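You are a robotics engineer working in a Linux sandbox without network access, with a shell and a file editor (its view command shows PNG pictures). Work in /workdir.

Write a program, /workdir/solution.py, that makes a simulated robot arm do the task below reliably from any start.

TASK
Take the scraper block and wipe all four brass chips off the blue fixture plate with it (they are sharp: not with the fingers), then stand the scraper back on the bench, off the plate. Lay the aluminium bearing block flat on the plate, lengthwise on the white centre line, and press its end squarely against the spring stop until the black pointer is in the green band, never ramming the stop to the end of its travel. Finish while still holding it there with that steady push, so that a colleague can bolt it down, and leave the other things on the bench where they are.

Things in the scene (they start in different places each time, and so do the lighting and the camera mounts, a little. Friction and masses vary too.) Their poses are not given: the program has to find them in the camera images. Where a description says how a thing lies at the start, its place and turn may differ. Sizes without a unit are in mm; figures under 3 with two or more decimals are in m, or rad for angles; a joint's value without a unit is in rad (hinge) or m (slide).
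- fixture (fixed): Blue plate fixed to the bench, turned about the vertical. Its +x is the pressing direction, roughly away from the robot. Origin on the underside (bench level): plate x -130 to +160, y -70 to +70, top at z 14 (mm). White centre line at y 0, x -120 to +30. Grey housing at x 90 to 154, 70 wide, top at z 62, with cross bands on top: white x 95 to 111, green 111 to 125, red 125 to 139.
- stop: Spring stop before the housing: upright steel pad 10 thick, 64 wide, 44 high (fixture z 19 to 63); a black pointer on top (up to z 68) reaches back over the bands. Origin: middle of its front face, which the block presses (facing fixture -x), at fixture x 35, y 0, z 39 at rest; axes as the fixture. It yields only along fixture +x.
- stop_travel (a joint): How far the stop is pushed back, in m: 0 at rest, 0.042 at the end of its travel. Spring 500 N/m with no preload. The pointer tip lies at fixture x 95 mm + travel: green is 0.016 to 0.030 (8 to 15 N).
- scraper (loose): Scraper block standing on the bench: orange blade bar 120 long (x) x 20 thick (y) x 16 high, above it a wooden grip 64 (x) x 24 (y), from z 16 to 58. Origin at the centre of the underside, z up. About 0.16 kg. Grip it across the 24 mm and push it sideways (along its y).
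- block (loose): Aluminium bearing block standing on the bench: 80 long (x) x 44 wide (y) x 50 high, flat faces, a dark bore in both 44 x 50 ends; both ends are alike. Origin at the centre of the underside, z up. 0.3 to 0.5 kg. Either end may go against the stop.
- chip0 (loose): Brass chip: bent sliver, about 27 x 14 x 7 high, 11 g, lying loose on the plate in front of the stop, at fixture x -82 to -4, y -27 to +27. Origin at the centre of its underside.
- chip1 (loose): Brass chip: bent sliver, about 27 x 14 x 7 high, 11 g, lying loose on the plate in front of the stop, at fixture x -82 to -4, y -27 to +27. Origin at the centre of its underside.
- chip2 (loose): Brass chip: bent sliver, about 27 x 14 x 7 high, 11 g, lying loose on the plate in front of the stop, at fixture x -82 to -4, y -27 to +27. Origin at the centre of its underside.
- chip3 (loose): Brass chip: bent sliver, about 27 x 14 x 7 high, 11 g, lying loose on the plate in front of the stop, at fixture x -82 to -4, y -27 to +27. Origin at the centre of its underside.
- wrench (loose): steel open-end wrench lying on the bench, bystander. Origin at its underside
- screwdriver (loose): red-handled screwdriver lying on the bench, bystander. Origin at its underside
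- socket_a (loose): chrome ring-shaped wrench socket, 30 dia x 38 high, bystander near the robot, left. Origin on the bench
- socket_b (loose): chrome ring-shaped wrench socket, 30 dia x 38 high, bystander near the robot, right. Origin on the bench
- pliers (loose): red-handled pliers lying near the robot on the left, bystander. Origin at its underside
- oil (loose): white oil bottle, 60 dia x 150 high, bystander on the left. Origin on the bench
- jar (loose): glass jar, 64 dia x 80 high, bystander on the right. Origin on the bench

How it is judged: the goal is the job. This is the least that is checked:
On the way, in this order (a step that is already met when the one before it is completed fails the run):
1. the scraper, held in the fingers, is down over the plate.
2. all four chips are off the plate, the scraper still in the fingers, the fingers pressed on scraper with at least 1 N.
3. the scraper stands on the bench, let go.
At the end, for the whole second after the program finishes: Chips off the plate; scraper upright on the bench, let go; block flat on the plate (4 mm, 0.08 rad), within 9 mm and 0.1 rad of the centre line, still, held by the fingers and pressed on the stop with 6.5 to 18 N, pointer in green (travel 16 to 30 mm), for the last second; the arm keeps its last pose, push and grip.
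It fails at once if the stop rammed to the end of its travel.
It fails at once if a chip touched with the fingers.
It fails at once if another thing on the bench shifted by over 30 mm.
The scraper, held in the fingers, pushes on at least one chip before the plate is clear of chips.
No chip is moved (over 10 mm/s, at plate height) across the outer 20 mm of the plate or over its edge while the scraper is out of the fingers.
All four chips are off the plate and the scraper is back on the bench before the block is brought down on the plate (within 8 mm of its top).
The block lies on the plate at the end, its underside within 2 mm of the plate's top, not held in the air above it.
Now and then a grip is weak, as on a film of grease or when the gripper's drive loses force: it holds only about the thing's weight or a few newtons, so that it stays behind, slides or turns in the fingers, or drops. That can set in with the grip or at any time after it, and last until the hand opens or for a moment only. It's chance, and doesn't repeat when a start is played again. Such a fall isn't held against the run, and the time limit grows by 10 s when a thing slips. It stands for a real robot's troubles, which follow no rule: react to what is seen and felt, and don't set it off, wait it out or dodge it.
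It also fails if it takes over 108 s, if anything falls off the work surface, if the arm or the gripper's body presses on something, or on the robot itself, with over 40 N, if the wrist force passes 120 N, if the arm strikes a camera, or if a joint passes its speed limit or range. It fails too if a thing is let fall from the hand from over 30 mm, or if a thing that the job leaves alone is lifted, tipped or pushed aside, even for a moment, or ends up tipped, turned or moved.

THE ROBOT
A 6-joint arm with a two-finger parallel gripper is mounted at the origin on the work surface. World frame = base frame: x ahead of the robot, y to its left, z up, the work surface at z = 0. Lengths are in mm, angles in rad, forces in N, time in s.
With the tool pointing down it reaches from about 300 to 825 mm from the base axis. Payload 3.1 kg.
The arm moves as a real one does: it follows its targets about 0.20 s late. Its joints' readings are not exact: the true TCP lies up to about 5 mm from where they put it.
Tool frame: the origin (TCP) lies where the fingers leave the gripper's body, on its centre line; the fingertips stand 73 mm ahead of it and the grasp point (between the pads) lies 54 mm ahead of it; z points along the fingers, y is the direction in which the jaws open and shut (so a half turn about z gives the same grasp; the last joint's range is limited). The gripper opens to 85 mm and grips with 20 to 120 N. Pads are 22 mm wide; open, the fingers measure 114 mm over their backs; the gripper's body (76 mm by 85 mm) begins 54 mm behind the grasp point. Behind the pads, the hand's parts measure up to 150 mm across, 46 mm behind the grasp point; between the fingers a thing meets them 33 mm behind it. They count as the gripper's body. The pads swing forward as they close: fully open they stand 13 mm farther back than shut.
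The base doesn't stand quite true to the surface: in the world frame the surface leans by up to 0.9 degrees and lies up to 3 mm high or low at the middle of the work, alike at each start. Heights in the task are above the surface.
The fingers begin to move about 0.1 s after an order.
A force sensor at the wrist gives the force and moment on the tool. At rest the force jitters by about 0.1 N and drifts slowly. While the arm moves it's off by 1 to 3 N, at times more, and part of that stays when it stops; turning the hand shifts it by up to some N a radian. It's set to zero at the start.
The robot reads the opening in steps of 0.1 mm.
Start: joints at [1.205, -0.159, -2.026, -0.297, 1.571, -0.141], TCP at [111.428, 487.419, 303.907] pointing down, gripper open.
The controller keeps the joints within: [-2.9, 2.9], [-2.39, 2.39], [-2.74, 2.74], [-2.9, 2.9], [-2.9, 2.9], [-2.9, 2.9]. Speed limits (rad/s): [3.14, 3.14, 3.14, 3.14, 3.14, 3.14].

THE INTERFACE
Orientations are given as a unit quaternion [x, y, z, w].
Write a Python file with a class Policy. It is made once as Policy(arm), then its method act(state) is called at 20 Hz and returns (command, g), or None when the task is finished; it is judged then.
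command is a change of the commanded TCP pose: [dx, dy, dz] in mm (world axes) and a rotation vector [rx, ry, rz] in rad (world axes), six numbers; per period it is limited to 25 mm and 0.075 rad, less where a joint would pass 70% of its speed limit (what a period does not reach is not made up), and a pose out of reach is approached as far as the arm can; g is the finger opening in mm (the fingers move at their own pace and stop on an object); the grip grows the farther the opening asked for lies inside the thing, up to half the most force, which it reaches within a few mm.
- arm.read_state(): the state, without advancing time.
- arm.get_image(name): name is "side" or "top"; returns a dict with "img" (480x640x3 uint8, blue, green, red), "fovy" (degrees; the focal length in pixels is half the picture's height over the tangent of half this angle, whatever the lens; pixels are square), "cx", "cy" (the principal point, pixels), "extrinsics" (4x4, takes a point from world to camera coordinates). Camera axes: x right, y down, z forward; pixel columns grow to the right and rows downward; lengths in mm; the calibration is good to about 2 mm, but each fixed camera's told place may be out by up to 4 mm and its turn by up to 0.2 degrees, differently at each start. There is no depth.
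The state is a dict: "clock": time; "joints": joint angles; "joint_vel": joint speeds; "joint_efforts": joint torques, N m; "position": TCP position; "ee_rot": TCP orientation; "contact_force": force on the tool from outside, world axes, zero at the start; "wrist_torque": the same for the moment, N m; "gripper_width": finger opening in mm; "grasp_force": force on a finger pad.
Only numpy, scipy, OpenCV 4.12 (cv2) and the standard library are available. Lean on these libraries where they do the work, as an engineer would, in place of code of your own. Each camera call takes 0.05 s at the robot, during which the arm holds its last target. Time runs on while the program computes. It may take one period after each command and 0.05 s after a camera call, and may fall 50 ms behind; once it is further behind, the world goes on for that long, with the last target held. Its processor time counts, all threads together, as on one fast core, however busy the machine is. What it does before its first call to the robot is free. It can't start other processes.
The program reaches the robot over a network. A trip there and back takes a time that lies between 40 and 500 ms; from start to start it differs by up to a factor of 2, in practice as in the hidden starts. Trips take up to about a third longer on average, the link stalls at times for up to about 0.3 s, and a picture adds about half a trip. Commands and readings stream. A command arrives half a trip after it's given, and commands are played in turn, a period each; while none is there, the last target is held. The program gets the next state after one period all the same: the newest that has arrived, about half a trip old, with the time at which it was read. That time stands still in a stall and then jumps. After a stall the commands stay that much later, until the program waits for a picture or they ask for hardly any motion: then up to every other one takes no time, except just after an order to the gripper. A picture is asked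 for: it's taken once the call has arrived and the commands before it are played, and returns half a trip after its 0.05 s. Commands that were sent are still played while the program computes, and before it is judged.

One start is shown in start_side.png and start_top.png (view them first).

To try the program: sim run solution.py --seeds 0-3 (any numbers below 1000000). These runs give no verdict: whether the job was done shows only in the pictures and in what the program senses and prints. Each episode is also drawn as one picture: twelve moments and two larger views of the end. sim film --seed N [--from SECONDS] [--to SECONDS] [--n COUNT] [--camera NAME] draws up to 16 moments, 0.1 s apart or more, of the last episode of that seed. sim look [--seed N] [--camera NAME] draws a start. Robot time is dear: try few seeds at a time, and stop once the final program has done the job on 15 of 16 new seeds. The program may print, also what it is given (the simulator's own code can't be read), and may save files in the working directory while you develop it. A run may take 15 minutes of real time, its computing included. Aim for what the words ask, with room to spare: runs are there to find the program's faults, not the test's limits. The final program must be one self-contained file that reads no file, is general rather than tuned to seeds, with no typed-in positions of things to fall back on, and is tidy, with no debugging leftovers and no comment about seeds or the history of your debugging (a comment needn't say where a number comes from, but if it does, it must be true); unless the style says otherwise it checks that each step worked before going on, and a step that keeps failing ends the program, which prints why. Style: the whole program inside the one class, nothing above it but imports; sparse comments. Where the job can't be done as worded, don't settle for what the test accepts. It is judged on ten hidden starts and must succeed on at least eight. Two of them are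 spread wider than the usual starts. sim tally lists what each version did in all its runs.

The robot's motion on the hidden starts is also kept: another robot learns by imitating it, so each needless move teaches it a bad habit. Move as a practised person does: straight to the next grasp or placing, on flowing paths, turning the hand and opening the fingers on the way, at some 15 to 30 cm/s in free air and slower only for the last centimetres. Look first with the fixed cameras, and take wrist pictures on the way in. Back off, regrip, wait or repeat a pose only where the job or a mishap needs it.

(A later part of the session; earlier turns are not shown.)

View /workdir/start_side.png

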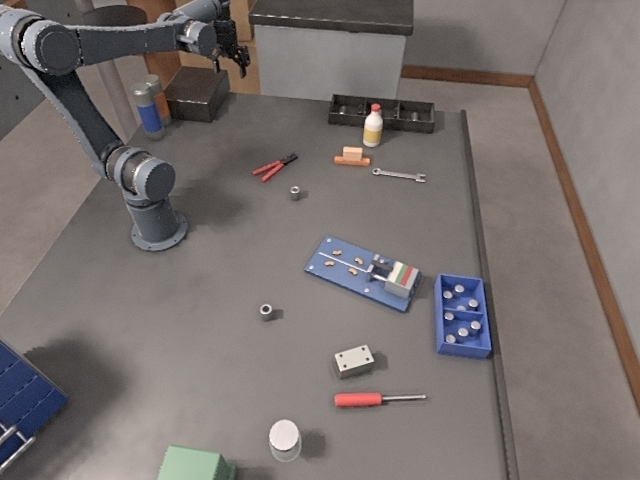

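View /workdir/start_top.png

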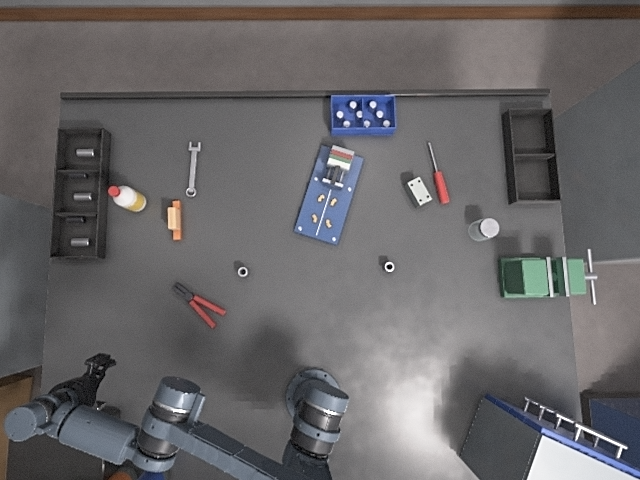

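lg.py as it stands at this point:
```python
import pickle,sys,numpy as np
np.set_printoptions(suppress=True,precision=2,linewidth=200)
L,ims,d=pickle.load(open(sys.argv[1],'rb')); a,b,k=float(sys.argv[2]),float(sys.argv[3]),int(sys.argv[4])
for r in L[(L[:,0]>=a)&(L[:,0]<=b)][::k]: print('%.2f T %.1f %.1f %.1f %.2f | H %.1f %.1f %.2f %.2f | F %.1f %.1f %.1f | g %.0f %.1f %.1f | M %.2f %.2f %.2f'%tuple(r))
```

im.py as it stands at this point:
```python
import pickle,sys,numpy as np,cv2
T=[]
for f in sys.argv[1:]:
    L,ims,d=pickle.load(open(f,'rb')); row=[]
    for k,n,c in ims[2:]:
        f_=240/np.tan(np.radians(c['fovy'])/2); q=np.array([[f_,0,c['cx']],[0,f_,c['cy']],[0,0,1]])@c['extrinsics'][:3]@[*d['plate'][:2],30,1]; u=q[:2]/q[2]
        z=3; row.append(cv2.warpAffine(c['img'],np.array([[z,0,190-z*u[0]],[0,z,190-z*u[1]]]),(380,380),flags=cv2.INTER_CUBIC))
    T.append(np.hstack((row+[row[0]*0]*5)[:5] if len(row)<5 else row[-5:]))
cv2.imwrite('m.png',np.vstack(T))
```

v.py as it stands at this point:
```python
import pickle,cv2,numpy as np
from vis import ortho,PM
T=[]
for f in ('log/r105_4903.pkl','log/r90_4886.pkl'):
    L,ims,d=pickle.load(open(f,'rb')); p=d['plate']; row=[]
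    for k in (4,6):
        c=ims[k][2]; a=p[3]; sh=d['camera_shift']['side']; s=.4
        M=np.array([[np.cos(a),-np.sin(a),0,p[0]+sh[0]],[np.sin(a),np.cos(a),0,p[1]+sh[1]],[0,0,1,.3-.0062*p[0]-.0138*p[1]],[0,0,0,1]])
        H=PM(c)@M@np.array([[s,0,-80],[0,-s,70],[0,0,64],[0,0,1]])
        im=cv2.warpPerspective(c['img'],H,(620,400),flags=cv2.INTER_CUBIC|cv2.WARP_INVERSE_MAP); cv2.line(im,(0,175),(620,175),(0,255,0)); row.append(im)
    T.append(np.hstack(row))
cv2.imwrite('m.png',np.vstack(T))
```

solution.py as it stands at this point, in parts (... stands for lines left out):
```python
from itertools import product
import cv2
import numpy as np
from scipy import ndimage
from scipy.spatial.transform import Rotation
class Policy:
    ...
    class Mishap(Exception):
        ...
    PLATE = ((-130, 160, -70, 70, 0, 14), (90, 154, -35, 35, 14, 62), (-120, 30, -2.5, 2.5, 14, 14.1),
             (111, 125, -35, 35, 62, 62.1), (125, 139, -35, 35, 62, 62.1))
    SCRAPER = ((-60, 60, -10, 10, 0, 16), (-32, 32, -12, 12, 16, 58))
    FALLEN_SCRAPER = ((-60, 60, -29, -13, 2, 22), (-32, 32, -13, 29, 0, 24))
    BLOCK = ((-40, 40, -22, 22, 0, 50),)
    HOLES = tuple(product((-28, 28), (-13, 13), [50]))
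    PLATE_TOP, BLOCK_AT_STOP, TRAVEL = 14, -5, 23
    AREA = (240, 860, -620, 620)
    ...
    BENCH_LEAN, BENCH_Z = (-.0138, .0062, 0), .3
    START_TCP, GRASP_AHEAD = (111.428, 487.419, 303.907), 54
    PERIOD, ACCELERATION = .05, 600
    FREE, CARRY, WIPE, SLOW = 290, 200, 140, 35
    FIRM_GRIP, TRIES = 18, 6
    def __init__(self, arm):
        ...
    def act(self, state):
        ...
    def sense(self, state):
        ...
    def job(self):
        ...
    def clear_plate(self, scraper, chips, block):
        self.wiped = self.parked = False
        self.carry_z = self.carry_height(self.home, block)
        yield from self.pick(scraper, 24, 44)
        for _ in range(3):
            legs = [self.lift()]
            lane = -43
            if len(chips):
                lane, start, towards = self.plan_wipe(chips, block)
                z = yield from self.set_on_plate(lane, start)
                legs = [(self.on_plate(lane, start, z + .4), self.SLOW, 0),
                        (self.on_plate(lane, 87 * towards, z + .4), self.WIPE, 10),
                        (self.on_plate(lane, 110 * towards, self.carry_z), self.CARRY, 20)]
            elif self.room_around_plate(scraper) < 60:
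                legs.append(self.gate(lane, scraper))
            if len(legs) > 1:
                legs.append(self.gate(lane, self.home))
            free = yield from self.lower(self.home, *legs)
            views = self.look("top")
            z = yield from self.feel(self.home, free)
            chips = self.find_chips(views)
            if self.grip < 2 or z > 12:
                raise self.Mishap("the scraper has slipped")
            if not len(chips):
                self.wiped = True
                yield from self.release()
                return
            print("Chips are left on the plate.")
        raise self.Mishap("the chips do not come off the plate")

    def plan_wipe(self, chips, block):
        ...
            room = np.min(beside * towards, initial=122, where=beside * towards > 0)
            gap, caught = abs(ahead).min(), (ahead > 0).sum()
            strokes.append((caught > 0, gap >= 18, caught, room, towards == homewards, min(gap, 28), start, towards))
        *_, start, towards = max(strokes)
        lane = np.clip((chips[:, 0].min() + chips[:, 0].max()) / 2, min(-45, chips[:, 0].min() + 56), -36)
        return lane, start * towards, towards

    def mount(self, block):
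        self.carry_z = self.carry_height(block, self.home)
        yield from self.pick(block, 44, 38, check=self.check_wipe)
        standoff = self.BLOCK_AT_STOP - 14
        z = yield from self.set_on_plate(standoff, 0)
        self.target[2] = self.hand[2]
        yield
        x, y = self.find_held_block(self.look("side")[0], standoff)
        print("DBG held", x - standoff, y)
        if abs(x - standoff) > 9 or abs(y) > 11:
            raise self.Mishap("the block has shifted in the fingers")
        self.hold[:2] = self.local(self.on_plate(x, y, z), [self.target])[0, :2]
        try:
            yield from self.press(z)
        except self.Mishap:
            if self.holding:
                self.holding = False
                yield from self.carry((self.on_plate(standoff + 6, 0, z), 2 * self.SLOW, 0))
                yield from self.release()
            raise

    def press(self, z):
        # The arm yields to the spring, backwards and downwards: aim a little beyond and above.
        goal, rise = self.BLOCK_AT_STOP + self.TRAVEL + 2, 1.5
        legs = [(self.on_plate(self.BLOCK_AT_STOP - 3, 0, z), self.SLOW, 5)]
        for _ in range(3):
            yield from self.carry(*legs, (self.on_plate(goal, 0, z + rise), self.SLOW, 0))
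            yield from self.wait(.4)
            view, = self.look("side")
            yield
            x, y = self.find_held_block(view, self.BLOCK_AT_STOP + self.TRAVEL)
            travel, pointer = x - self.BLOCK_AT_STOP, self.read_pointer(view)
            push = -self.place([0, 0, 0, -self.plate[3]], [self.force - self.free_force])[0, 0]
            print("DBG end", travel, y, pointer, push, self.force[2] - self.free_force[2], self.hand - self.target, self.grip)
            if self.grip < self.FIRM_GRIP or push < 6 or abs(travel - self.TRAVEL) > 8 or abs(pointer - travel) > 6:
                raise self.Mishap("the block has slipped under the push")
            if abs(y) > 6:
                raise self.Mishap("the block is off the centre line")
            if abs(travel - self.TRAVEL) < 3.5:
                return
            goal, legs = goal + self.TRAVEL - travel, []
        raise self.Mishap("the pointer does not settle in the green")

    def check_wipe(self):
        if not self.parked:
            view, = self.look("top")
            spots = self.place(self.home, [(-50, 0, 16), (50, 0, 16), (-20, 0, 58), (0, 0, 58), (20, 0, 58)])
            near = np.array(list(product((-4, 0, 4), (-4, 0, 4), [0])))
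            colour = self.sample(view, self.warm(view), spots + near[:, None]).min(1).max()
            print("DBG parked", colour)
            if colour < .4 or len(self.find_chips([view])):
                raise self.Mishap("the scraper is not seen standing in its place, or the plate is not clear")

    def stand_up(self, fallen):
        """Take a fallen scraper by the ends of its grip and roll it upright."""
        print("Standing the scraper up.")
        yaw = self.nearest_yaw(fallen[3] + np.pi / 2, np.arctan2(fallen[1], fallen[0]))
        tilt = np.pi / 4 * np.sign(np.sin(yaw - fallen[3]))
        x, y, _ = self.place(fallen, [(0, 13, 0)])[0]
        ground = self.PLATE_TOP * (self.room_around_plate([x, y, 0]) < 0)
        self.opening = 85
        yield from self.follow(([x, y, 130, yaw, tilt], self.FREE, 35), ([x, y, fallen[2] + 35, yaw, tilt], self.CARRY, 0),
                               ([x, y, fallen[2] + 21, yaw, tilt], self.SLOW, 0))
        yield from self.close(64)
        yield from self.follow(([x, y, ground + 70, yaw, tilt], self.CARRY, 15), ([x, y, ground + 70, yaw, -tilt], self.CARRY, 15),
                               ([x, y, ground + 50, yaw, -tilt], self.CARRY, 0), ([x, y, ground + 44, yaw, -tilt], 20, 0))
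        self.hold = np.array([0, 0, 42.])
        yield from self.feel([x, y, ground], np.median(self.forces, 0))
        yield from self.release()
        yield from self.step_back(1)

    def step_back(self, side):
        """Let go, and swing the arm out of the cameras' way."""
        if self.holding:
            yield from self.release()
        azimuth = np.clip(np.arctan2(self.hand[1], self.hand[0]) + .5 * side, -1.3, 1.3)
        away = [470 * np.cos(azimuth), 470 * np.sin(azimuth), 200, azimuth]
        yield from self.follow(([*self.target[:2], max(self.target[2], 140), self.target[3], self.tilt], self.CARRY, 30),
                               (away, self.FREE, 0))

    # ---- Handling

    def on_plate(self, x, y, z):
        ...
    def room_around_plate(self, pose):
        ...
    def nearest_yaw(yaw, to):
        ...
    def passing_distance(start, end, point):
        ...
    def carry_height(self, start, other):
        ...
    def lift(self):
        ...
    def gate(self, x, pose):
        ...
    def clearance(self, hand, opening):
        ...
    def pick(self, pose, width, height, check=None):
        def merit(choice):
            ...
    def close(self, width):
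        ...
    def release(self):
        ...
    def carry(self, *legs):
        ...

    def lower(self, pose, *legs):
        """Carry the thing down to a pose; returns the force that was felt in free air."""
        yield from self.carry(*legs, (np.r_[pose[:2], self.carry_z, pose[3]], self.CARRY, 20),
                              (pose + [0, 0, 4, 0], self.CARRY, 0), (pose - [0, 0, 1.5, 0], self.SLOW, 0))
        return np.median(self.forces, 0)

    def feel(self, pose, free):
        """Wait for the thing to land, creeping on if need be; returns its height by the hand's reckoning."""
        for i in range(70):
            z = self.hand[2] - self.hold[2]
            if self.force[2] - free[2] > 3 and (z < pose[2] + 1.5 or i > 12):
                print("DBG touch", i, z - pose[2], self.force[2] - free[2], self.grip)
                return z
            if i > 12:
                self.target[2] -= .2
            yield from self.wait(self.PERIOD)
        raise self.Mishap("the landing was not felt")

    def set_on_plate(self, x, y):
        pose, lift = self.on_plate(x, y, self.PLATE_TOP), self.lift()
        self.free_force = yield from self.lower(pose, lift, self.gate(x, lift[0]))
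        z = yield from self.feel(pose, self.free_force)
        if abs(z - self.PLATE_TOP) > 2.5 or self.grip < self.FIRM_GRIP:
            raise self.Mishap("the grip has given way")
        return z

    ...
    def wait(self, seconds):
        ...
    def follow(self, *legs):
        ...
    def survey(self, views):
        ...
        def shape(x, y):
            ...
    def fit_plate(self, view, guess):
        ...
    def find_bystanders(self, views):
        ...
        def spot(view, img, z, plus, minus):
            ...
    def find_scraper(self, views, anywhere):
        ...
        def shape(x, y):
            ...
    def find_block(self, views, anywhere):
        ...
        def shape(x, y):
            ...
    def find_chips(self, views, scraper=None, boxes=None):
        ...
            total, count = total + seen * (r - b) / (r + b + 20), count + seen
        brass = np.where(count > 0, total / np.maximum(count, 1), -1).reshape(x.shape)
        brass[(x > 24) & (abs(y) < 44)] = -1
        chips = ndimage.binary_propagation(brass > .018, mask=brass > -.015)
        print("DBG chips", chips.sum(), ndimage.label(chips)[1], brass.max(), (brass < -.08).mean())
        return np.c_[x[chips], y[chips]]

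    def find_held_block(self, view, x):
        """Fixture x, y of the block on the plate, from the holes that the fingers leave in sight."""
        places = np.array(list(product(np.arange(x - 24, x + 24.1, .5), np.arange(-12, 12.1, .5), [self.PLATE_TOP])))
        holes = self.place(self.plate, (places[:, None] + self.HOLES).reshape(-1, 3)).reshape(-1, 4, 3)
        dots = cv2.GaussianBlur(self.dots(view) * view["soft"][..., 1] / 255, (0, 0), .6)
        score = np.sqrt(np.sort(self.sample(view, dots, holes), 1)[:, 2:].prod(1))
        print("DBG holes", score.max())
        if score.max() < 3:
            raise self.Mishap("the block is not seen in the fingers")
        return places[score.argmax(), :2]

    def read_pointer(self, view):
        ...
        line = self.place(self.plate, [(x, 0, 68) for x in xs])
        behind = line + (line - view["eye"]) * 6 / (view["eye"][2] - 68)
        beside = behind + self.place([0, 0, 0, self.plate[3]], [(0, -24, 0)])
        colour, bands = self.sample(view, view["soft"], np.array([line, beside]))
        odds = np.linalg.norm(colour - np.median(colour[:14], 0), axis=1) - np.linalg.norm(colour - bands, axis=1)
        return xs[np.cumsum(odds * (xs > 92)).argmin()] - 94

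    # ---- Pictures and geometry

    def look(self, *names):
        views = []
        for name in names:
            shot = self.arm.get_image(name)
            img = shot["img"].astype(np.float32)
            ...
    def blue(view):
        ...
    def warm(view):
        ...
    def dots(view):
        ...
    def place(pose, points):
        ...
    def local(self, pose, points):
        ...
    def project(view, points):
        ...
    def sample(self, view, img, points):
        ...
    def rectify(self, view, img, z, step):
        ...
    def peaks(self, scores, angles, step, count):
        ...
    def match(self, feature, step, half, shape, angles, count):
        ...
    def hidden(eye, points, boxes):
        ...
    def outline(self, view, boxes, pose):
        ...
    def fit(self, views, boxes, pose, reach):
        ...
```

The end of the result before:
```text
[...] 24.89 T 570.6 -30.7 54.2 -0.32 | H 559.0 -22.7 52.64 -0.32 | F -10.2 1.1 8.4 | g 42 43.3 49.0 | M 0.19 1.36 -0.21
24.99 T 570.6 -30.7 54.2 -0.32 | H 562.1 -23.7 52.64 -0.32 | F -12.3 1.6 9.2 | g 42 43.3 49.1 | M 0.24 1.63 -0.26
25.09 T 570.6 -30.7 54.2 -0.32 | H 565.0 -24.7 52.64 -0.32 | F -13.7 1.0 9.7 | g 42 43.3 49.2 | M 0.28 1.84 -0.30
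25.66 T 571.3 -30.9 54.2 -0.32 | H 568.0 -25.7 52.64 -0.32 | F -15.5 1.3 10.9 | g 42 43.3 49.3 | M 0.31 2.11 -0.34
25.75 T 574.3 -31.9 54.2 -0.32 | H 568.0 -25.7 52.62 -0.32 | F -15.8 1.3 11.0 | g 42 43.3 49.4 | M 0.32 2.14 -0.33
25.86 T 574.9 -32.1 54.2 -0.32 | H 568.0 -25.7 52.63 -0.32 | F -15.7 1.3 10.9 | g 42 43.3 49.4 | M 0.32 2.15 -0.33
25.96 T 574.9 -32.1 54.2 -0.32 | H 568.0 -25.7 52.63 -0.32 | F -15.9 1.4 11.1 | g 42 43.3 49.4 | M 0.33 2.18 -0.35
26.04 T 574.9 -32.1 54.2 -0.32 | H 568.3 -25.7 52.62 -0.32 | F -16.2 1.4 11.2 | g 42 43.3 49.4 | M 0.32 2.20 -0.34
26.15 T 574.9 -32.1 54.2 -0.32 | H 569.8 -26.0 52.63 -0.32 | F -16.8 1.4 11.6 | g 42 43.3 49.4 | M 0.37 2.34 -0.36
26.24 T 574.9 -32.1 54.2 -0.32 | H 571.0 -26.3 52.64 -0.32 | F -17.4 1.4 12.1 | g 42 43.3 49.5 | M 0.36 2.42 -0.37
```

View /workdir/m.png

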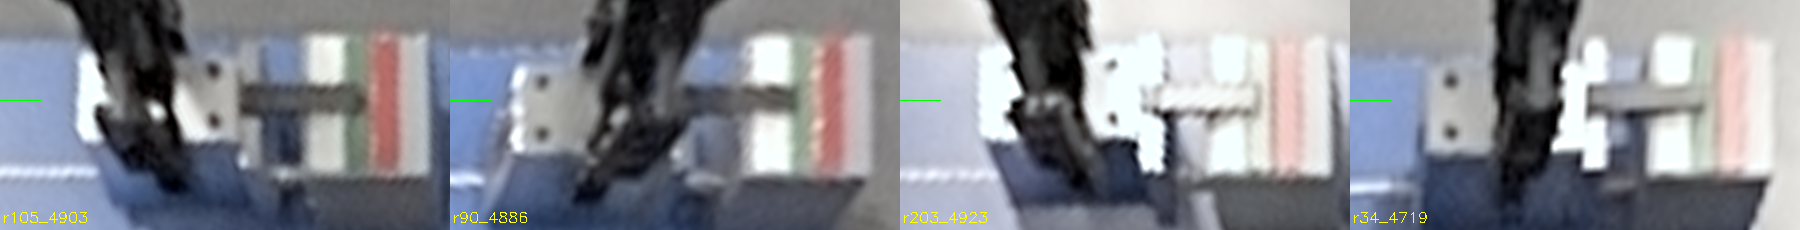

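```bash
cd /workdir; python3 - <<'E'
s=open('solution.py').read()
a=s.index("    def mount"); b=s.index("    def check_wipe")
s=s[:a]+'''    def mount(self, block):
        self.carry_z = self.carry_height(block, self.home)
        yield from self.pick(block, 44, 38, check=self.check_wipe)
        standoff = self.BLOCK_AT_STOP - 14
        z = yield from self.set_on_plate(standoff, 0)
        self.target[2] = self.hand[2]
        yield
        view, = self.look("side")
        yield
        x, y = self.find_held_block(view)
        print("DBG held", x - standoff, y, self.place(self.plate, [(x, y, 0)])[0] - self.place(self.hand, [-self.hold])[0])
        if abs(x - standoff) > 10:
            raise self.Mishap("the block has shifted in the fingers")
        self.hold[:2] = self.local(self.on_plate(x, y, z), [self.hand])[0, :2]
        try:
            yield from self.press(z)
        except self.Mishap:
            if self.holding:
                self.holding = False
                yield from self.carry((self.on_plate(standoff + 6, 0, z), 2 * self.SLOW, 0))
                yield from self.release()
            raise

    def press(self, z):
        # Under the spring's push the arm yields backwards, downwards and about its base: aim off by that much.
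        skew = self.plate[3] - np.arctan2(self.hand[1], self.hand[0])
        goal = np.array([self.BLOCK_AT_STOP + self.TRAVEL + 5, 11 * skew, z + 3])
        legs = [(self.on_plate(self.BLOCK_AT_STOP - 3, 0, z + .5), self.SLOW, 5)]
        for allowance in (5, 6, 7):
            yield from self.carry(*legs, (self.on_plate(*goal), self.SLOW, 0))
            yield from self.wait(.4)
            view, = self.look("side")
            yield
            x, y = self.find_held_block(view)
            short = self.BLOCK_AT_STOP + self.TRAVEL - x
            push = -self.place([0, 0, 0, -self.plate[3]], [self.force - self.free_force])[0, 0]
            print("DBG end", x + 5, y, push, self.force[2] - self.free_force[2], self.local(np.r_[self.target[:3], self.plate[3]], [self.hand]), skew, self.grip)
            if self.grip < self.FIRM_GRIP or push < 7 or abs(short) > 7:
                raise self.Mishap("the block has slipped under the push")
            if abs(short) < 3.5 and abs(y) < allowance:
                return
            goal, legs = goal + [short, -y, 0], []
        raise self.Mishap("the block does not settle on the line with the pointer in the green")

'''+s[b:]
a=s.index("    def find_held_block"); b=s.index("    # ---- Pictures")
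s=s[:a]+'''    def find_held_block(self, view):
        """Fixture x, y of the block on the plate, from the holes that the fingers leave in sight."""
        felt = self.local(self.plate, self.place(self.hand, [-self.hold]))[0, :2]
        shifts = np.array(list(product(np.arange(-26, 26.1, .5), np.arange(-12, 12.1, .5), [0])))
        places = shifts + [*felt, self.PLATE_TOP]
        holes = self.place(self.plate, (places[:, None] + self.HOLES).reshape(-1, 3)).reshape(-1, 4, 3)
        dots = cv2.GaussianBlur(self.dots(view) * view["soft"][..., 1] / 255, (0, 0), .6)
        score = np.sqrt(np.sort(self.sample(view, dots, holes), 1)[:, 2:].prod(1))
        print("DBG holes", score.max(), score[np.abs(places - places[score.argmax()]).max(1) > 6].max())
        if score.max() < 9:
            print("The block's holes are not visible: going by the hand's position and the force.")
            return felt
        return places[score.argmax(), :2]

'''+s[b:]
open('solution.py','w').write(s)
E
cat > inj.txt <<'E'

class Policy(Policy):
    """fault injection: loosen the fingers for a while"""
    n = 0; fired = None
    def act(s, st):
        r = super().act(st)
        if r is None: return r
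        if s.fired is None and s.holding and (COND): s.fired = s.n; print('INJECT', st['clock'])
        s.n += 1
        if s.fired is not None and s.n - s.fired < DUR: return r[0], r[1] + GAP
        return r
E
cat > inj.sh <<'E'
sed -e "s/COND/$2/; s/DUR/$3/; s/GAP/$4/" inj.txt > i.tmp; cat solution.py i.tmp wrap.txt > dev.py; sim run dev.py --seeds $1
E
sh inj.sh 4-5 "s.opening<30 and s.target[2]>90 and abs(s.local(s.plate,[s.target])[0,1])<abs(s.local(s.plate,[s.home])[0,1])-70" 6 5
```

```text
seed 4: ran (42.77 s, 1.6 s of it while the program computed)
  peaks (forces smoothed over 0.04 s; joint_speed as a share of its limit): {'wrist_N': 15.24, 'joint_speed': 0.44}
  printed:
    DBG block [516.   412.     0.     0.38] [12.3, 12.2, 7.6, 7.5, 4.8]
    DBG scraper [ 500.75 -194.88    0.     -0.23] True [10.3, 2.7]
    DBG chips 261 4 0.08420868217945099 0.9217948717948717
    DBG pick [ 500.75 -194.88    0.     -0.23] 0 32 112.0 90.99254679993834
    INJECT 6.725
    Mishap: the thing has left the fingers
    DBG block [516.58 412.     0.     0.38] [12.4, 12.4, 11.7, 11.7, 11.1, 11.1]
    DBG scraper [494.08 -82.1   14.    -0.32] False [11.1, 10.1, 9.4, 7.8, 7.5, 7.4]
    DBG chips 248 4 0.15967276692390442 0.9219551282051283
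    Standing the scraper up.
    DBG touch 13 6.368504024360817 11.14432834882738 44.69047486782074
    DBG block [516.29 412.     0.     0.37] [12.3, 12.3, 11.7, 11.7, 11.1, 11.1]
    DBG scraper [502.12 -63.38  14.    -0.35] True [9.8, 9.7, 8.8, 6.1, 6.1, 5.7]
    DBG chips 246 3 0.1513163447380066 0.9248397435897436
    DBG pick [502.12 -63.38  14.    -0.35] 0 32 126.0 56.35564683523147
    DBG touch 12 0.0040595055454488715 3.377399675456517 47.19430983066559
    DBG touch 5 -0.06644662795607559 3.021435714550405 47.50367224216461
    DBG chips 0 0 -0.06503067165613174 0.9990384615384615
    DBG pick [516.29 412.     0.     0.37] 0 32 112.0 21.146825399503705
    DBG parked 1.0
    DBG chips 0 0 -0.0614410936832428 0.9955128205128205
    DBG touch 11 0.4890455781209653 6.4548719559296615 48.70375335216522
    DBG holes 12.9988165 3.951955
    DBG held -0.6363015464770321 -0.409712372407971 [ -2.05   0.19 -14.44]
    DBG holes 14.538826 3.4339972
    DBG end 24.023352501478684 1.4603477041553274 13.906329874549058 6.974152856105846 [[-3.98  3.4  -2.88]] -0.2660342288933425 48.59088957309723
    Done: the block is held against the stop, pointer in the green.
    /workdir/log/r5_4924.pkl
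seed 5: ran (34.65 s, 1.01 s of it while the program computed)
  peaks (forces smoothed over 0.04 s; joint_speed as a share of its limit): {'wrist_N': 17.29, 'joint_speed': 0.2}
  printed:
    DBG block [ 506.   -374.      0.     -0.23] [12.4, 12.4, 8.2, 8.0, 6.7]
    DBG scraper [412.38 364.     0.    -0.19] True [9.4, 4.5]
    DBG chips 248 4 0.060547564178705215 0.9104166666666667
    DBG pick [412.38 364.     0.    -0.19] 0 32 112.0 93.90056589787123
    INJECT 5.6833
    Mishap: the thing has left the fingers
    DBG block [ 506.   -374.      0.     -0.24] [12.5, 12.4, 10.8, 10.4, 9.8, 9.5]
    DBG scraper [487.25 286.88   0.    -0.18] True [9.9, 8.4, 7.6, 7.6, 7.5, 7.5]
    DBG chips 247 4 0.06148231029510498 0.9067307692307692
    DBG pick [487.25 286.88   0.    -0.18] 0 32 112.0 99.0
    DBG touch 12 0.24955607265335544 4.669287921553286 47.146042585372925
    DBG touch 3 -0.17731382644181082 3.104955633479232 47.53681719303131
    DBG chips 0 0 -0.035920482128858566 0.9907051282051282
    DBG pick [ 506.   -374.      0.     -0.24] 0 32 112.0 99.0
    DBG parked 1.0
    DBG chips 0 0 -0.03697234019637108 0.9918269230769231
    DBG touch 14 0.42253673112394097 3.253455093334815 48.21582019329071
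    DBG holes 34.661777 9.989149
    DBG held 2.8227991058012734 3.838851923538599 [  2.16   3.69 -14.32]
    DBG holes 46.248726 8.373644
    DBG end 22.686775187895073 2.486933625809678 13.840643767064684 14.61879543445249 [[-5.78  5.98 -3.12]] -0.2276851780648944 49.72764194011688
    Done: the block is held against the stop, pointer in the green.
    /workdir/log/r32_4809.pkl
seed 4 drawn, picture: /workdir/pics/film_34_4.png
seed 5 drawn, picture: /workdir/pics/film_34_5.png
2 run
```

```bash
cd /workdir; sim film --seed 4 --from 6 --to 24 --n 16
```

```text
picture: /workdir/pics/part_0_4.png
```

View /workdir/pics/part_0_4.png

```bash
cd /workdir; python3 lg.py log/r5_4924.pkl 11.5 18 3; python3 im.py log/r5_4924.pkl; cat > v.py <<'E'
import pickle,cv2,numpy as np
L,ims,d=pickle.load(open('log/r5_4924.pkl','rb')); row=[]
for k,n,c in ims[2:6]:
    f_=240/np.tan(np.radians(c['fovy'])/2); q=np.array([[f_,0,c['cx']],[0,f_,c['cy']],[0,0,1]])@c['extrinsics'][:3]@[500,-60,30,1]; u=q[:2]/q[2]
    z=5; row.append(cv2.warpAffine(c['img'],np.array([[z,0,200-z*u[0]],[0,z,200-z*u[1]]]),(400,400),flags=cv2.INTER_CUBIC))
cv2.imwrite('a.png',np.hstack(row))
E
python3 v.py
```

View /workdir/a.png

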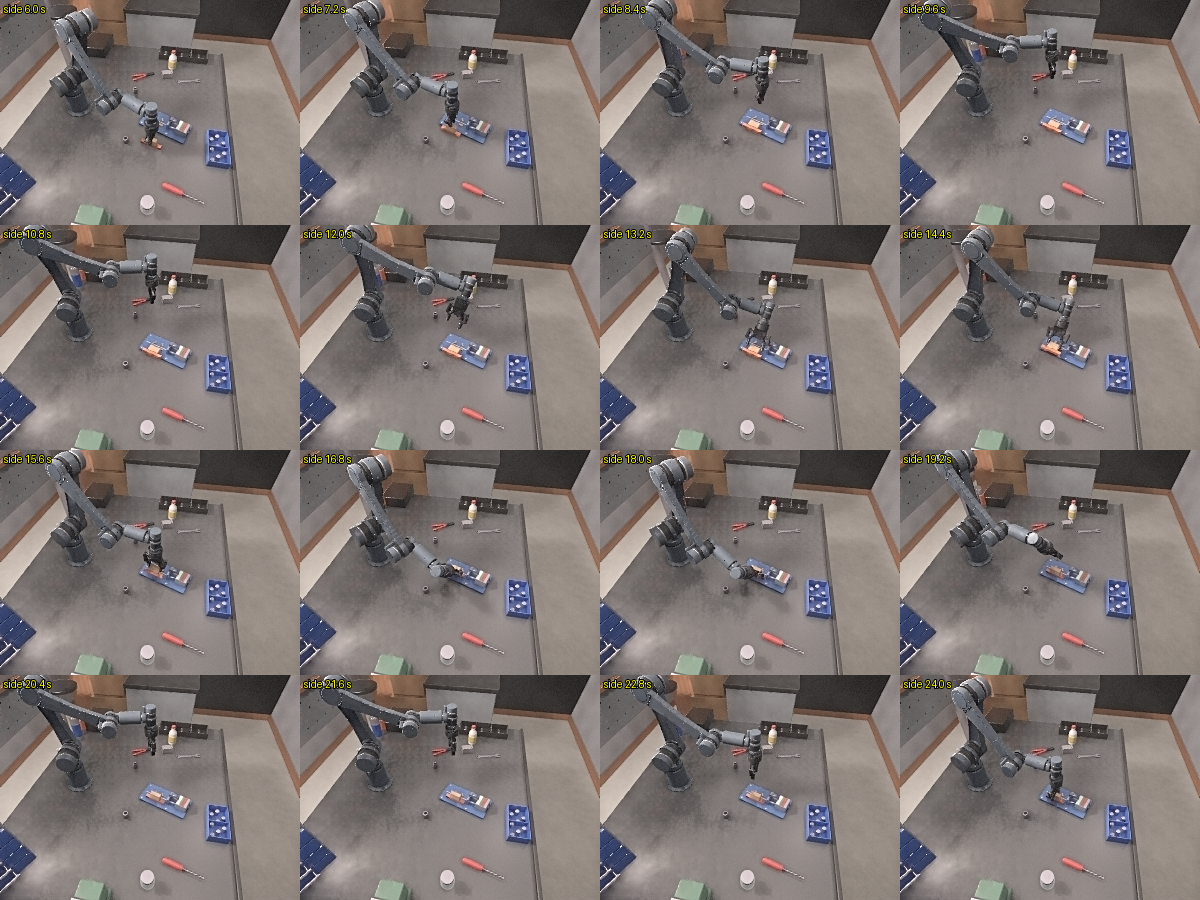

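```text
11.50 T 474.9 24.3 157.9 0.90 | H 453.4 104.1 180.53 0.60 | F 1.1 2.8 -0.2 | g 85 85.0 0.0 | M 0.15 -0.12 -0.03
11.65 T 481.4 -2.0 150.1 1.00 | H 459.8 78.0 172.87 0.69 | F 0.4 2.9 0.5 | g 85 85.0 0.0 | M 0.18 -0.15 -0.03
11.80 T 487.9 -28.3 142.3 1.10 | H 466.4 50.4 165.08 0.79 | F 0.9 2.3 0.7 | g 85 85.0 0.0 | M 0.23 -0.15 -0.01
11.95 T 493.3 -50.1 135.8 1.18 | H 472.9 21.4 157.24 0.88 | F 0.2 1.6 2.3 | g 85 85.0 0.0 | M 0.27 -0.19 -0.01
12.10 T 496.5 -63.2 125.1 1.23 | H 477.7 -4.9 148.59 0.98 | F -0.3 1.7 0.6 | g 85 85.0 0.0 | M 0.35 -0.17 -0.02
12.25 T 498.0 -69.2 105.5 1.25 | H 487.7 -30.4 144.92 1.08 | F 1.1 3.1 1.0 | g 85 85.0 0.0 | M 0.34 -0.20 0.01
12.40 T 498.2 -69.8 76.3 1.25 | H 492.9 -51.0 137.31 1.16 | F 0.8 1.2 1.3 | g 85 85.0 0.0 | M 0.39 -0.17 0.01
12.55 T 498.2 -69.8 55.0 1.25 | H 496.4 -64.4 125.70 1.21 | F 0.8 1.6 1.3 | g 85 85.0 0.0 | M 0.41 -0.15 0.02
12.70 T 498.2 -69.8 46.5 1.25 | H 498.4 -70.9 105.74 1.23 | F 0.6 2.5 1.4 | g 85 85.0 0.0 | M 0.42 -0.16 0.00
12.86 T 498.2 -69.8 41.3 1.25 | H 498.6 -72.9 78.66 1.24 | F 0.5 2.5 1.0 | g 85 85.0 0.0 | M 0.46 -0.16 -0.00
13.00 T 498.2 -69.8 36.0 1.25 | H 498.4 -73.3 60.35 1.24 | F 0.8 2.3 1.0 | g 85 85.0 0.0 | M 0.46 -0.16 0.00
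13.15 T 498.2 -69.8 35.0 1.25 | H 498.4 -73.4 49.76 1.24 | F 0.5 1.9 0.9 | g 62 85.0 0.0 | M 0.47 -0.15 0.00
13.30 T 498.2 -69.8 35.0 1.25 | H 498.2 -72.7 42.55 1.25 | F 0.4 2.5 1.5 | g 62 85.0 0.0 | M 0.45 -0.16 0.01
13.46 T 498.2 -69.8 35.0 1.25 | H 497.9 -71.2 37.18 1.25 | F 0.2 2.2 1.1 | g 62 85.0 0.0 | M 0.47 -0.13 -0.03
13.60 T 498.2 -69.8 35.0 1.25 | H 498.1 -70.3 35.66 1.25 | F 0.4 2.1 1.2 | g 62 68.1 0.0 | M 0.46 -0.15 0.00
13.76 T 498.2 -69.8 41.8 1.25 | H 498.6 -70.1 35.83 1.25 | F -0.7 1.6 5.4 | g 62 63.2 43.4 | M -0.06 0.22 -0.11
13.91 T 498.2 -69.8 61.8 1.25 | H 498.7 -70.1 35.84 1.25 | F -1.0 1.7 6.6 | g 62 63.2 43.4 | M -0.19 0.31 -0.16
14.05 T 498.2 -69.8 78.6 1.25 | H 498.7 -70.1 35.84 1.25 | F -0.8 1.5 6.5 | g 62 63.2 43.4 | M -0.21 0.29 -0.14
14.20 T 498.2 -69.8 84.0 1.25 | H 496.1 -70.0 40.22 1.25 | F 0.5 1.4 -1.1 | g 62 63.2 43.5 | M 0.71 -0.25 0.02
14.36 T 498.2 -69.8 84.0 1.25 | H 494.3 -69.8 57.43 1.25 | F -0.0 1.7 -0.5 | g 62 63.2 43.5 | M 0.65 -0.20 0.00
14.50 T 498.2 -69.8 84.0 1.25 | H 496.1 -67.9 72.54 1.26 | F 0.2 1.4 0.8 | g 62 63.2 43.5 | M 0.64 -0.20 -0.00
14.65 T 498.2 -69.8 84.0 1.25 | H 499.8 -65.8 82.43 1.26 | F 0.9 2.1 0.4 | g 62 63.2 43.5 | M 0.60 -0.24 0.03
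14.80 T 498.2 -69.8 84.0 1.25 | H 499.5 -64.9 83.74 1.26 | F 0.3 1.3 -0.2 | g 62 63.2 43.5 | M 0.56 -0.18 0.00
14.94 T 498.2 -69.8 84.0 1.25 | H 499.3 -65.3 83.98 1.26 | F -0.0 1.4 -1.0 | g 62 63.2 43.5 | M 0.48 -0.16 0.01
15.11 T 498.2 -69.8 84.0 1.25 | H 499.3 -65.4 84.02 1.26 | F -0.1 1.3 -1.1 | g 62 63.2 43.5 | M 0.37 -0.12 0.01
15.26 T 498.2 -69.8 84.0 1.25 | H 499.3 -65.5 84.03 1.26 | F 0.4 0.5 -0.5 | g 62 63.2 43.5 | M 0.27 -0.08 0.00
15.39 T 498.2 -69.8 84.0 1.25 | H 499.3 -65.5 84.04 1.26 | F 0.5 0.1 -1.1 | g 62 63.2 43.5 | M 0.16 -0.06 -0.00
15.55 T 498.2 -69.8 84.0 1.25 | H 499.3 -65.6 84.03 1.26 | F -0.2 -0.0 -1.6 | g 62 63.2 43.5 | M 0.05 -0.01 -0.01
15.71 T 498.2 -69.8 84.0 1.25 | H 499.1 -66.6 83.93 1.26 | F -0.1 -0.0 -1.6 | g 62 63.2 43.5 | M -0.02 0.01 -0.00
15.86 T 498.2 -69.8 84.0 1.25 | H 499.1 -68.6 84.13 1.26 | F 0.0 -0.5 -2.2 | g 62 63.2 43.5 | M -0.18 0.08 -0.00
16.00 T 498.2 -69.8 84.0 1.25 | H 499.7 -71.0 85.37 1.26 | F -0.8 -1.6 -2.5 | g 62 63.2 43.5 | M -0.36 0.14 -0.00
16.16 T 498.2 -69.8 83.3 1.25 | H 500.4 -71.1 87.74 1.26 | F 0.1 -0.2 -2.3 | g 62 63.2 43.5 | M -0.38 0.11 -0.01
16.30 T 498.2 -69.8 74.2 1.25 | H 498.8 -70.3 86.43 1.26 | F -0.4 -0.8 -3.1 | g 62 63.2 43.5 | M -0.50 0.17 -0.00
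16.45 T 498.2 -69.8 63.6 1.25 | H 496.5 -69.1 84.09 1.26 | F -0.4 -0.3 -3.4 | g 62 63.2 43.5 | M -0.62 0.22 0.00
16.60 T 498.2 -69.8 60.5 1.25 | H 497.0 -69.4 82.54 1.26 | F -0.2 -1.6 -3.5 | g 62 63.2 43.5 | M -0.66 0.24 0.01
16.75 T 498.2 -69.8 58.1 1.25 | H 496.6 -68.7 72.75 1.26 | F -0.6 -0.0 -4.9 | g 62 63.2 43.5 | M -0.72 0.30 0.04
16.91 T 498.2 -69.8 58.0 1.25 | H 497.9 -69.7 65.25 1.25 | F -0.4 -0.3 -3.6 | g 62 63.2 43.5 | M -0.68 0.26 0.01
17.06 T 498.2 -69.8 58.0 1.25 | H 500.0 -70.1 63.28 1.25 | F -1.8 -0.7 4.2 | g 62 63.2 44.3 | M 0.27 0.05 0.18
17.21 T 498.2 -69.8 58.0 1.25 | H 501.2 -70.0 62.69 1.25 | F -3.2 -0.8 7.6 | g 62 63.2 44.6 | M 0.64 -0.14 0.32
17.35 T 498.2 -69.8 58.0 1.25 | H 501.5 -70.2 62.45 1.25 | F -3.2 -1.1 8.5 | g 62 63.2 44.7 | M 0.69 -0.22 0.27
17.51 T 498.2 -69.8 62.4 1.25 | H 501.5 -70.4 62.37 1.25 | F -2.4 -1.5 7.9 | g 82 63.2 44.7 | M 0.55 -0.29 0.17
17.65 T 498.2 -69.8 62.4 1.25 | H 501.6 -70.4 62.34 1.25 | F -2.2 -1.8 7.6 | g 82 63.2 44.7 | M 0.49 -0.31 0.13
17.79 T 498.2 -69.8 62.4 1.25 | H 501.5 -70.5 62.33 1.25 | F -2.2 -1.8 7.5 | g 82 63.2 44.7 | M 0.47 -0.30 0.13
17.96 T 498.2 -69.8 69.1 1.25 | H 499.2 -70.4 60.18 1.25 | F 0.1 -0.2 -1.5 | g 82 81.1 0.0 | M -0.46 0.15 -0.02
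```

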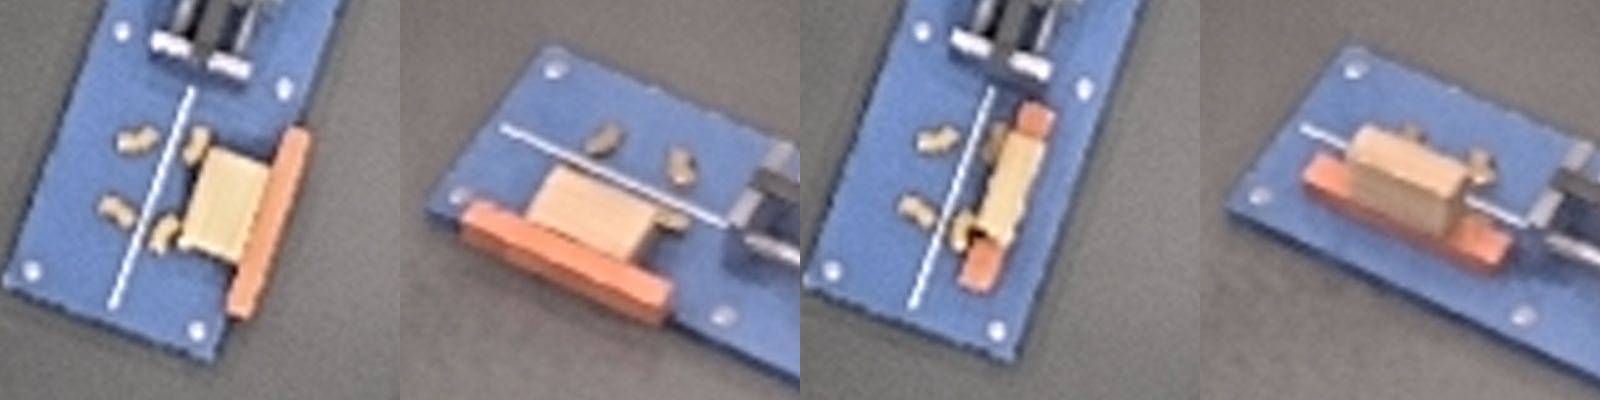

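```bash
cd /workdir; python3 - <<'E'
s=open('solution.py').read()
a=s.index("    def stand_up"); b=s.index("    def step_back")
s=s[:a]+'''    def stand_up(self, fallen):
        """Take a fallen scraper by the ends of its grip and roll it upright."""
        print("Standing the scraper up.")
        yaw = self.nearest_yaw(fallen[3] + np.pi / 2, np.arctan2(fallen[1], fallen[0]))
        tilt = np.pi / 4 * np.sign(np.sin(yaw - fallen[3]))
        grip = spot = self.place(fallen, [(0, 13, 24)])[0]
        if abs(self.room_around_plate(grip)) < 22:
            x, y, _ = self.local(self.plate, [grip])[0]
            spot = self.on_plate(x, 115 * np.sign(y), 0)
        ground = self.PLATE_TOP * (self.room_around_plate(spot) < 0)
        self.opening = 85
        yield from self.follow(([*grip[:2], 130, yaw, tilt], self.FREE, 35),
                               ([*grip[:2], grip[2] + 12, yaw, tilt], self.CARRY, 0),
                               ([*grip, yaw, tilt], self.SLOW, 0))
        yield from self.wait(.15)
        yield from self.close(64)
        self.hold = np.array([0, 0, 42.])
        yield from self.follow(([*grip[:2], 85, yaw, tilt], self.CARRY, 15),
                               ([*spot[:2], 85, yaw, -tilt], self.CARRY, 15),
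                               ([*spot[:2], ground + 53, yaw, -tilt], self.CARRY, 0),
                               ([*spot[:2], ground + 46, yaw, -tilt], self.SLOW, 0))
        yield from self.feel(ground, np.median(self.forces, 0))
        yield from self.step_back(1)

'''+s[b:]
s=s.replace("def feel(self, pose, free)","def feel(self, ground, free)").replace("z < pose[2] + 1.5","z < ground + 1.5").replace("i, z - pose[2]","i, z - ground")
s=s.replace("self.feel(self.home, free)","self.feel(0, free)").replace("self.feel(pose, self.free_force)","self.feel(self.PLATE_TOP, self.free_force)")
s=s.replace('''        print("DBG holes", score.max(), score[np.abs(places - places[score.argmax()]).max(1) > 6].max())
        if score.max() < 9:
''','''        rival = score[np.abs(places - places[score.argmax()]).max(1) > 6].max()
        print("DBG holes", score.max(), rival)
        if score.max() < max(6, 1.7 * rival):
''')
open('solution.py','w').write(s)
E
sh inj.sh 6-7 "40<s.opening<44 and s.target[2]>84 and abs(s.local(s.plate,[s.target])[0,1])<(130 if s.plate[1]>0 else 85)" 6 5 | grep -v "DBG chips"
sh inj.sh 8 "40<s.opening<44 and s.target[2]<60 and s.local(s.plate,[s.target])[0,0]>12 and abs(s.local(s.plate,[s.target])[0,1])<20" 8 3 | grep -v "DBG chips"
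sh inj.sh 9 "s.opening<30 and s.target[2]<62 and abs(s.local(s.plate,[s.target])[0,1])<20" 30 4
```

```text
seed 6: ran (32.13 s, 1.07 s of it while the program computed)
  peaks (forces smoothed over 0.04 s; joint_speed as a share of its limit): {'wrist_N': 14.32, 'joint_speed': 0.25}
  printed:
    DBG block [ 470.88 -344.      0.      0.24] [14.4, 14.4, 7.9, 7.1, 6.6]
    DBG scraper [488.38 402.12   0.    -0.24] True [9.5, 4.7]
    DBG pick [488.38 402.12   0.    -0.24] 0 32 112.0 33.73326538764917
    DBG touch 8 0.4724646836837465 5.978227270318424 47.368515729904175
    DBG touch 6 0.13137102501289633 3.3722769303930926 46.92769646644592
    DBG pick [ 470.88 -344.      0.      0.24] 0 32 112.0 89.22900971626586
    DBG parked 1.0
    INJECT 19.275
    Mishap: the thing has left the fingers
    DBG block [522.   -55.42   0.    -0.11] [14.7, 14.4, 12.3, 12.3, 12.1, 12.1]
    DBG scraper [490.25 406.     0.    -0.22] True [9.4, 8.4, 7.6, 7.5, 7.5, 7.5]
    DBG pick [522.   -55.42   0.    -0.11] 0 32 112.0 51.57220808590256
    DBG touch 11 0.015625114376938143 3.6654629577989235 47.795716524124146
    DBG holes 21.94063 5.936394
    DBG held 1.1071090458038526 1.7748724113476486 [  0.19   1.99 -13.92]
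    DBG holes 26.361046 6.456917
    DBG end 22.722878724388664 2.415588485867711 13.385890785148867 8.621592423643792 [[-4.27  4.47 -2.99]] -0.23236377955655896 48.54675650596619
    Done: the block is held against the stop, pointer in the green.
    /workdir/log/r207_4946.pkl
seed 7: ran (77.55 s, 3.53 s of it while the program computed)
  peaks (forces smoothed over 0.04 s; joint_speed as a share of its limit): {'wrist_N': 23.61, 'joint_speed': 0.33}
  printed:
    DBG block [514.04 358.54   0.    -0.14] [12.5, 12.5, 6.9, 6.6, 6.2]
    DBG scraper [ 609.38 -340.62    0.      0.63] True [9.4, 5.7]
    DBG pick [ 609.38 -340.62    0.      0.63] 0 32 112.0 99.0
    DBG touch 13 5.722752876477422 20.106132040956382 45.259889960289
    Mishap: the grip has given way
    DBG block [513.08 358.33   0.    -0.09] [10.6, 10.4, 9.1, 8.5, 8.5, 7.9]
    DBG scraper [568.38  33.    14.    -0.21] True [10.7, 9.8, 8.8, 6.6, 6.5, 6.3]
    DBG pick [568.38  33.    14.    -0.21] 0 32 126.0 59.13123078207022
    DBG touch 13 5.006278988517337 23.19980167087877 46.17639183998108
    Mishap: the grip has given way
    DBG block [513.58 358.04   0.    -0.07] [10.9, 9.0, 8.0, 7.9, 7.9, 7.4]
    DBG scraper [576.04  83.05   7.    -0.24] False [10.5, 10.3, 9.9, 9.7, 9.7, 8.7]
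    Standing the scraper up.
    DBG touch 34 1.912564192793731 3.0862988657753787 28.542528748512268
    DBG block [514.04 358.54   0.    -0.14] [12.5, 12.5, 11.0, 11.0, 9.7, 9.7]
    DBG scraper [585.12 116.     0.    -0.22] True [10.2, 9.2, 7.9, 7.6, 7.3, 6.7]
    DBG pick [585.12 116.     0.    -0.22] 0 32 112.0 99.0
    DBG touch 11 -0.040951612404718674 3.033278511673333 47.168415784835815
    DBG touch 15 -0.14544287769724207 3.166763559536914 47.171457409858704
    DBG pick [514.04 358.54   0.    -0.14] 0 32 112.0 62.84630971589975
    DBG parked 1.0
    INJECT 53.15
    Mishap: the thing has left the fingers
    DBG block [598.62  75.79   0.    -0.39] [10.4, 9.4, 9.3, 7.9, 7.9, 7.4]
    DBG scraper [ 611.12 -342.5     0.      0.64] True [9.4, 8.5, 7.5, 6.7, 6.6, 6.6]
    DBG pick [598.62  75.79   0.    -0.39] 0 32 112.0 49.35055349220171
    Mishap: the fingers get no firm grip
    DBG block [599.79  78.62   0.    -0.39] [10.2, 9.3, 9.1, 7.9, 7.9, 7.4]
    DBG scraper [ 611.12 -342.5     0.      0.64] True [9.4, 8.5, 7.5, 6.7, 6.6, 6.6]
    DBG pick [599.79  78.62   0.    -0.39] 0 32 112.0 49.59741240590796
    Mishap: the fingers get no firm grip
    Stopped: the mishaps above keep the job from being done.
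    /workdir/log/r24_4859.pkl
seed 6 drawn, picture: /workdir/pics/film_36_6.png
seed 7 drawn, picture: /workdir/pics/film_36_7.png
2 run
seed 8: ran (46.0 s, 2.29 s of it while the program computed)
  peaks (forces smoothed over 0.04 s; joint_speed as a share of its limit): {'wrist_N': 13.26, 'joint_speed': 0.23}
  printed:
    DBG block [ 374.83 -262.83    0.     -0.38] [13.6, 13.6, 7.3, 6.9, 6.1]
    DBG scraper [441.12 328.88   0.    -0.02] True [10.5, 5.7]
    DBG pick [441.12 328.88   0.    -0.02] 0 32 112.0 99.0
    DBG touch 12 0.2652946075619269 4.870462615699594 47.155280113220215
    DBG touch 3 -0.019496791653608625 3.8302926101232466 47.26207494735718
    DBG pick [ 374.83 -262.83    0.     -0.38] 0 32 112.0 17.35424525369757
    DBG parked 1.0
    Mishap: the thing has left the fingers
    DBG block [ 372.   -265.46    0.     -0.37] [13.7, 13.7, 12.0, 12.0, 11.7, 10.0]
    DBG scraper [551.16 585.79  14.     1.17] False [4.0, 4.0, 3.9, 3.8, 3.7, 3.7]
    Mishap: the scraper is not found
    DBG block [ 372.   -265.46    0.     -0.37] [13.8, 13.8, 12.1, 12.1, 11.7, 10.1]
    DBG scraper [440.25 330.5    0.     0.01] True [7.6, 7.2, 6.8, 5.7, 5.6, 5.5]
    DBG pick [ 372.   -265.46    0.     -0.37] 0 32 112.0 20.785518530390988
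    DBG touch 13 0.1529584001870603 4.585927032477674 47.22705960273743
    DBG holes 50.734623 11.74352
    DBG held 1.119975030971876 -4.159989820707211 [  0.56  -2.44 -14.16]
    INJECT 31.5167
    DBG holes 42.97376 9.342161
    DBG end 2.4535023816026857 1.2129888758428606 2.804248616567678 5.752776109827591 [[-0.04 -0.15  0.03]] 0.1695053043965326 45.618778467178345
    Mishap: the block has slipped under the push
    DBG block [464.88  26.88  14.     0.25] [15.1, 14.5, 14.2, 13.9, 13.6, 13.2]
    DBG scraper [440.75 330.38   0.    -0.01] True [10.2, 9.1, 8.7, 7.5, 7.5, 7.4]
    DBG pick [464.88  26.88  14.     0.25] 0 32 126.0 51.67915780620616
    DBG touch 11 0.09692606673969806 4.040443225209872 47.482852935791016
    DBG holes 35.559326 8.751967
    DBG held 0.7237960869728397 -3.9153815313473057 [  0.3   -3.52 -14.05]
    DBG holes 45.69523 12.873034
    DBG end 24.90593472887117 3.562420519998028 13.151619299090235 5.286788630593919 [[-3.09 -0.77 -2.8 ]] 0.16691101003955117 47.667213678359985
    Done: the block is held against the stop, pointer in the green.
    /workdir/log/r315_4881.pkl
seed 8 drawn, picture: /workdir/pics/film_37_8.png
1 run
seed 9: ran (43.32 s, 1.82 s of it while the program computed)
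  peaks (forces smoothed over 0.04 s; joint_speed as a share of its limit): {'wrist_N': 16.49, 'joint_speed': 0.42}
  printed:
    DBG block [ 483.42 -284.      0.     -0.32] [13.3, 13.3, 7.5, 6.6, 5.3]
    DBG scraper [409.38 262.     0.     0.59] True [9.6, 2.2]
    DBG chips 302 3 0.07684597373008728 0.9014423076923077
    DBG pick [409.38 262.     0.     0.59] 0 32 112.0 68.71813747393692
    DBG touch 13 0.23453033423561465 3.097831243973939 46.86764717102051
    INJECT 8.675
    Mishap: the thing has left the fingers
    DBG block [ 483.42 -284.      0.     -0.32] [13.4, 13.4, 11.7, 10.8, 10.5, 9.4]
    DBG scraper [547.07  71.62   0.     0.07] False [10.5, 9.6, 9.1, 9.0, 9.0, 9.0]
    DBG chips 0 0 -0.05631400644779205 0.9895833333333334
    Standing the scraper up.
    DBG touch 13 6.276254764081671 6.3572784492245 40.086843967437744
    DBG block [ 483.42 -284.      0.     -0.32] [13.4, 13.4, 10.8, 10.6, 9.5, 9.5]
    DBG scraper [551.25  99.25   0.     0.08] True [10.8, 9.0, 7.9, 7.1, 7.0, 6.3]
    DBG chips 0 0 -0.056103937327861786 0.989423076923077
    DBG pick [551.25  99.25   0.     0.08] 0 32 112.0 99.0
    DBG touch 4 -0.262109930242417 4.460929686567505 47.250773906707764
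    DBG chips 0 0 -0.05413668975234032 0.9939102564102564
    DBG pick [ 483.42 -284.      0.     -0.32] 0 32 112.0 99.0
    DBG parked 1.0
    DBG chips 0 0 -0.05789359658956528 0.996474358974359
    DBG touch 13 0.20298620202363082 3.5448590734297403 48.02521884441376
    DBG holes 49.577415 3.910301
    DBG held 2.765346650938856 -0.6558464571719265 [  1.84   0.93 -14.2 ]
    DBG holes 53.5613 7.3353696
    DBG end 23.34106707502772 4.43086460992132 14.020080161040324 12.675686574412484 [[-4.66 -0.31 -2.99]] 0.34172027154586715 49.12192225456238
    Done: the block is held against the stop, pointer in the green.
    /workdir/log/r61_4966.pkl
seed 9 drawn, picture: /workdir/pics/film_38_9.png
1 run
```

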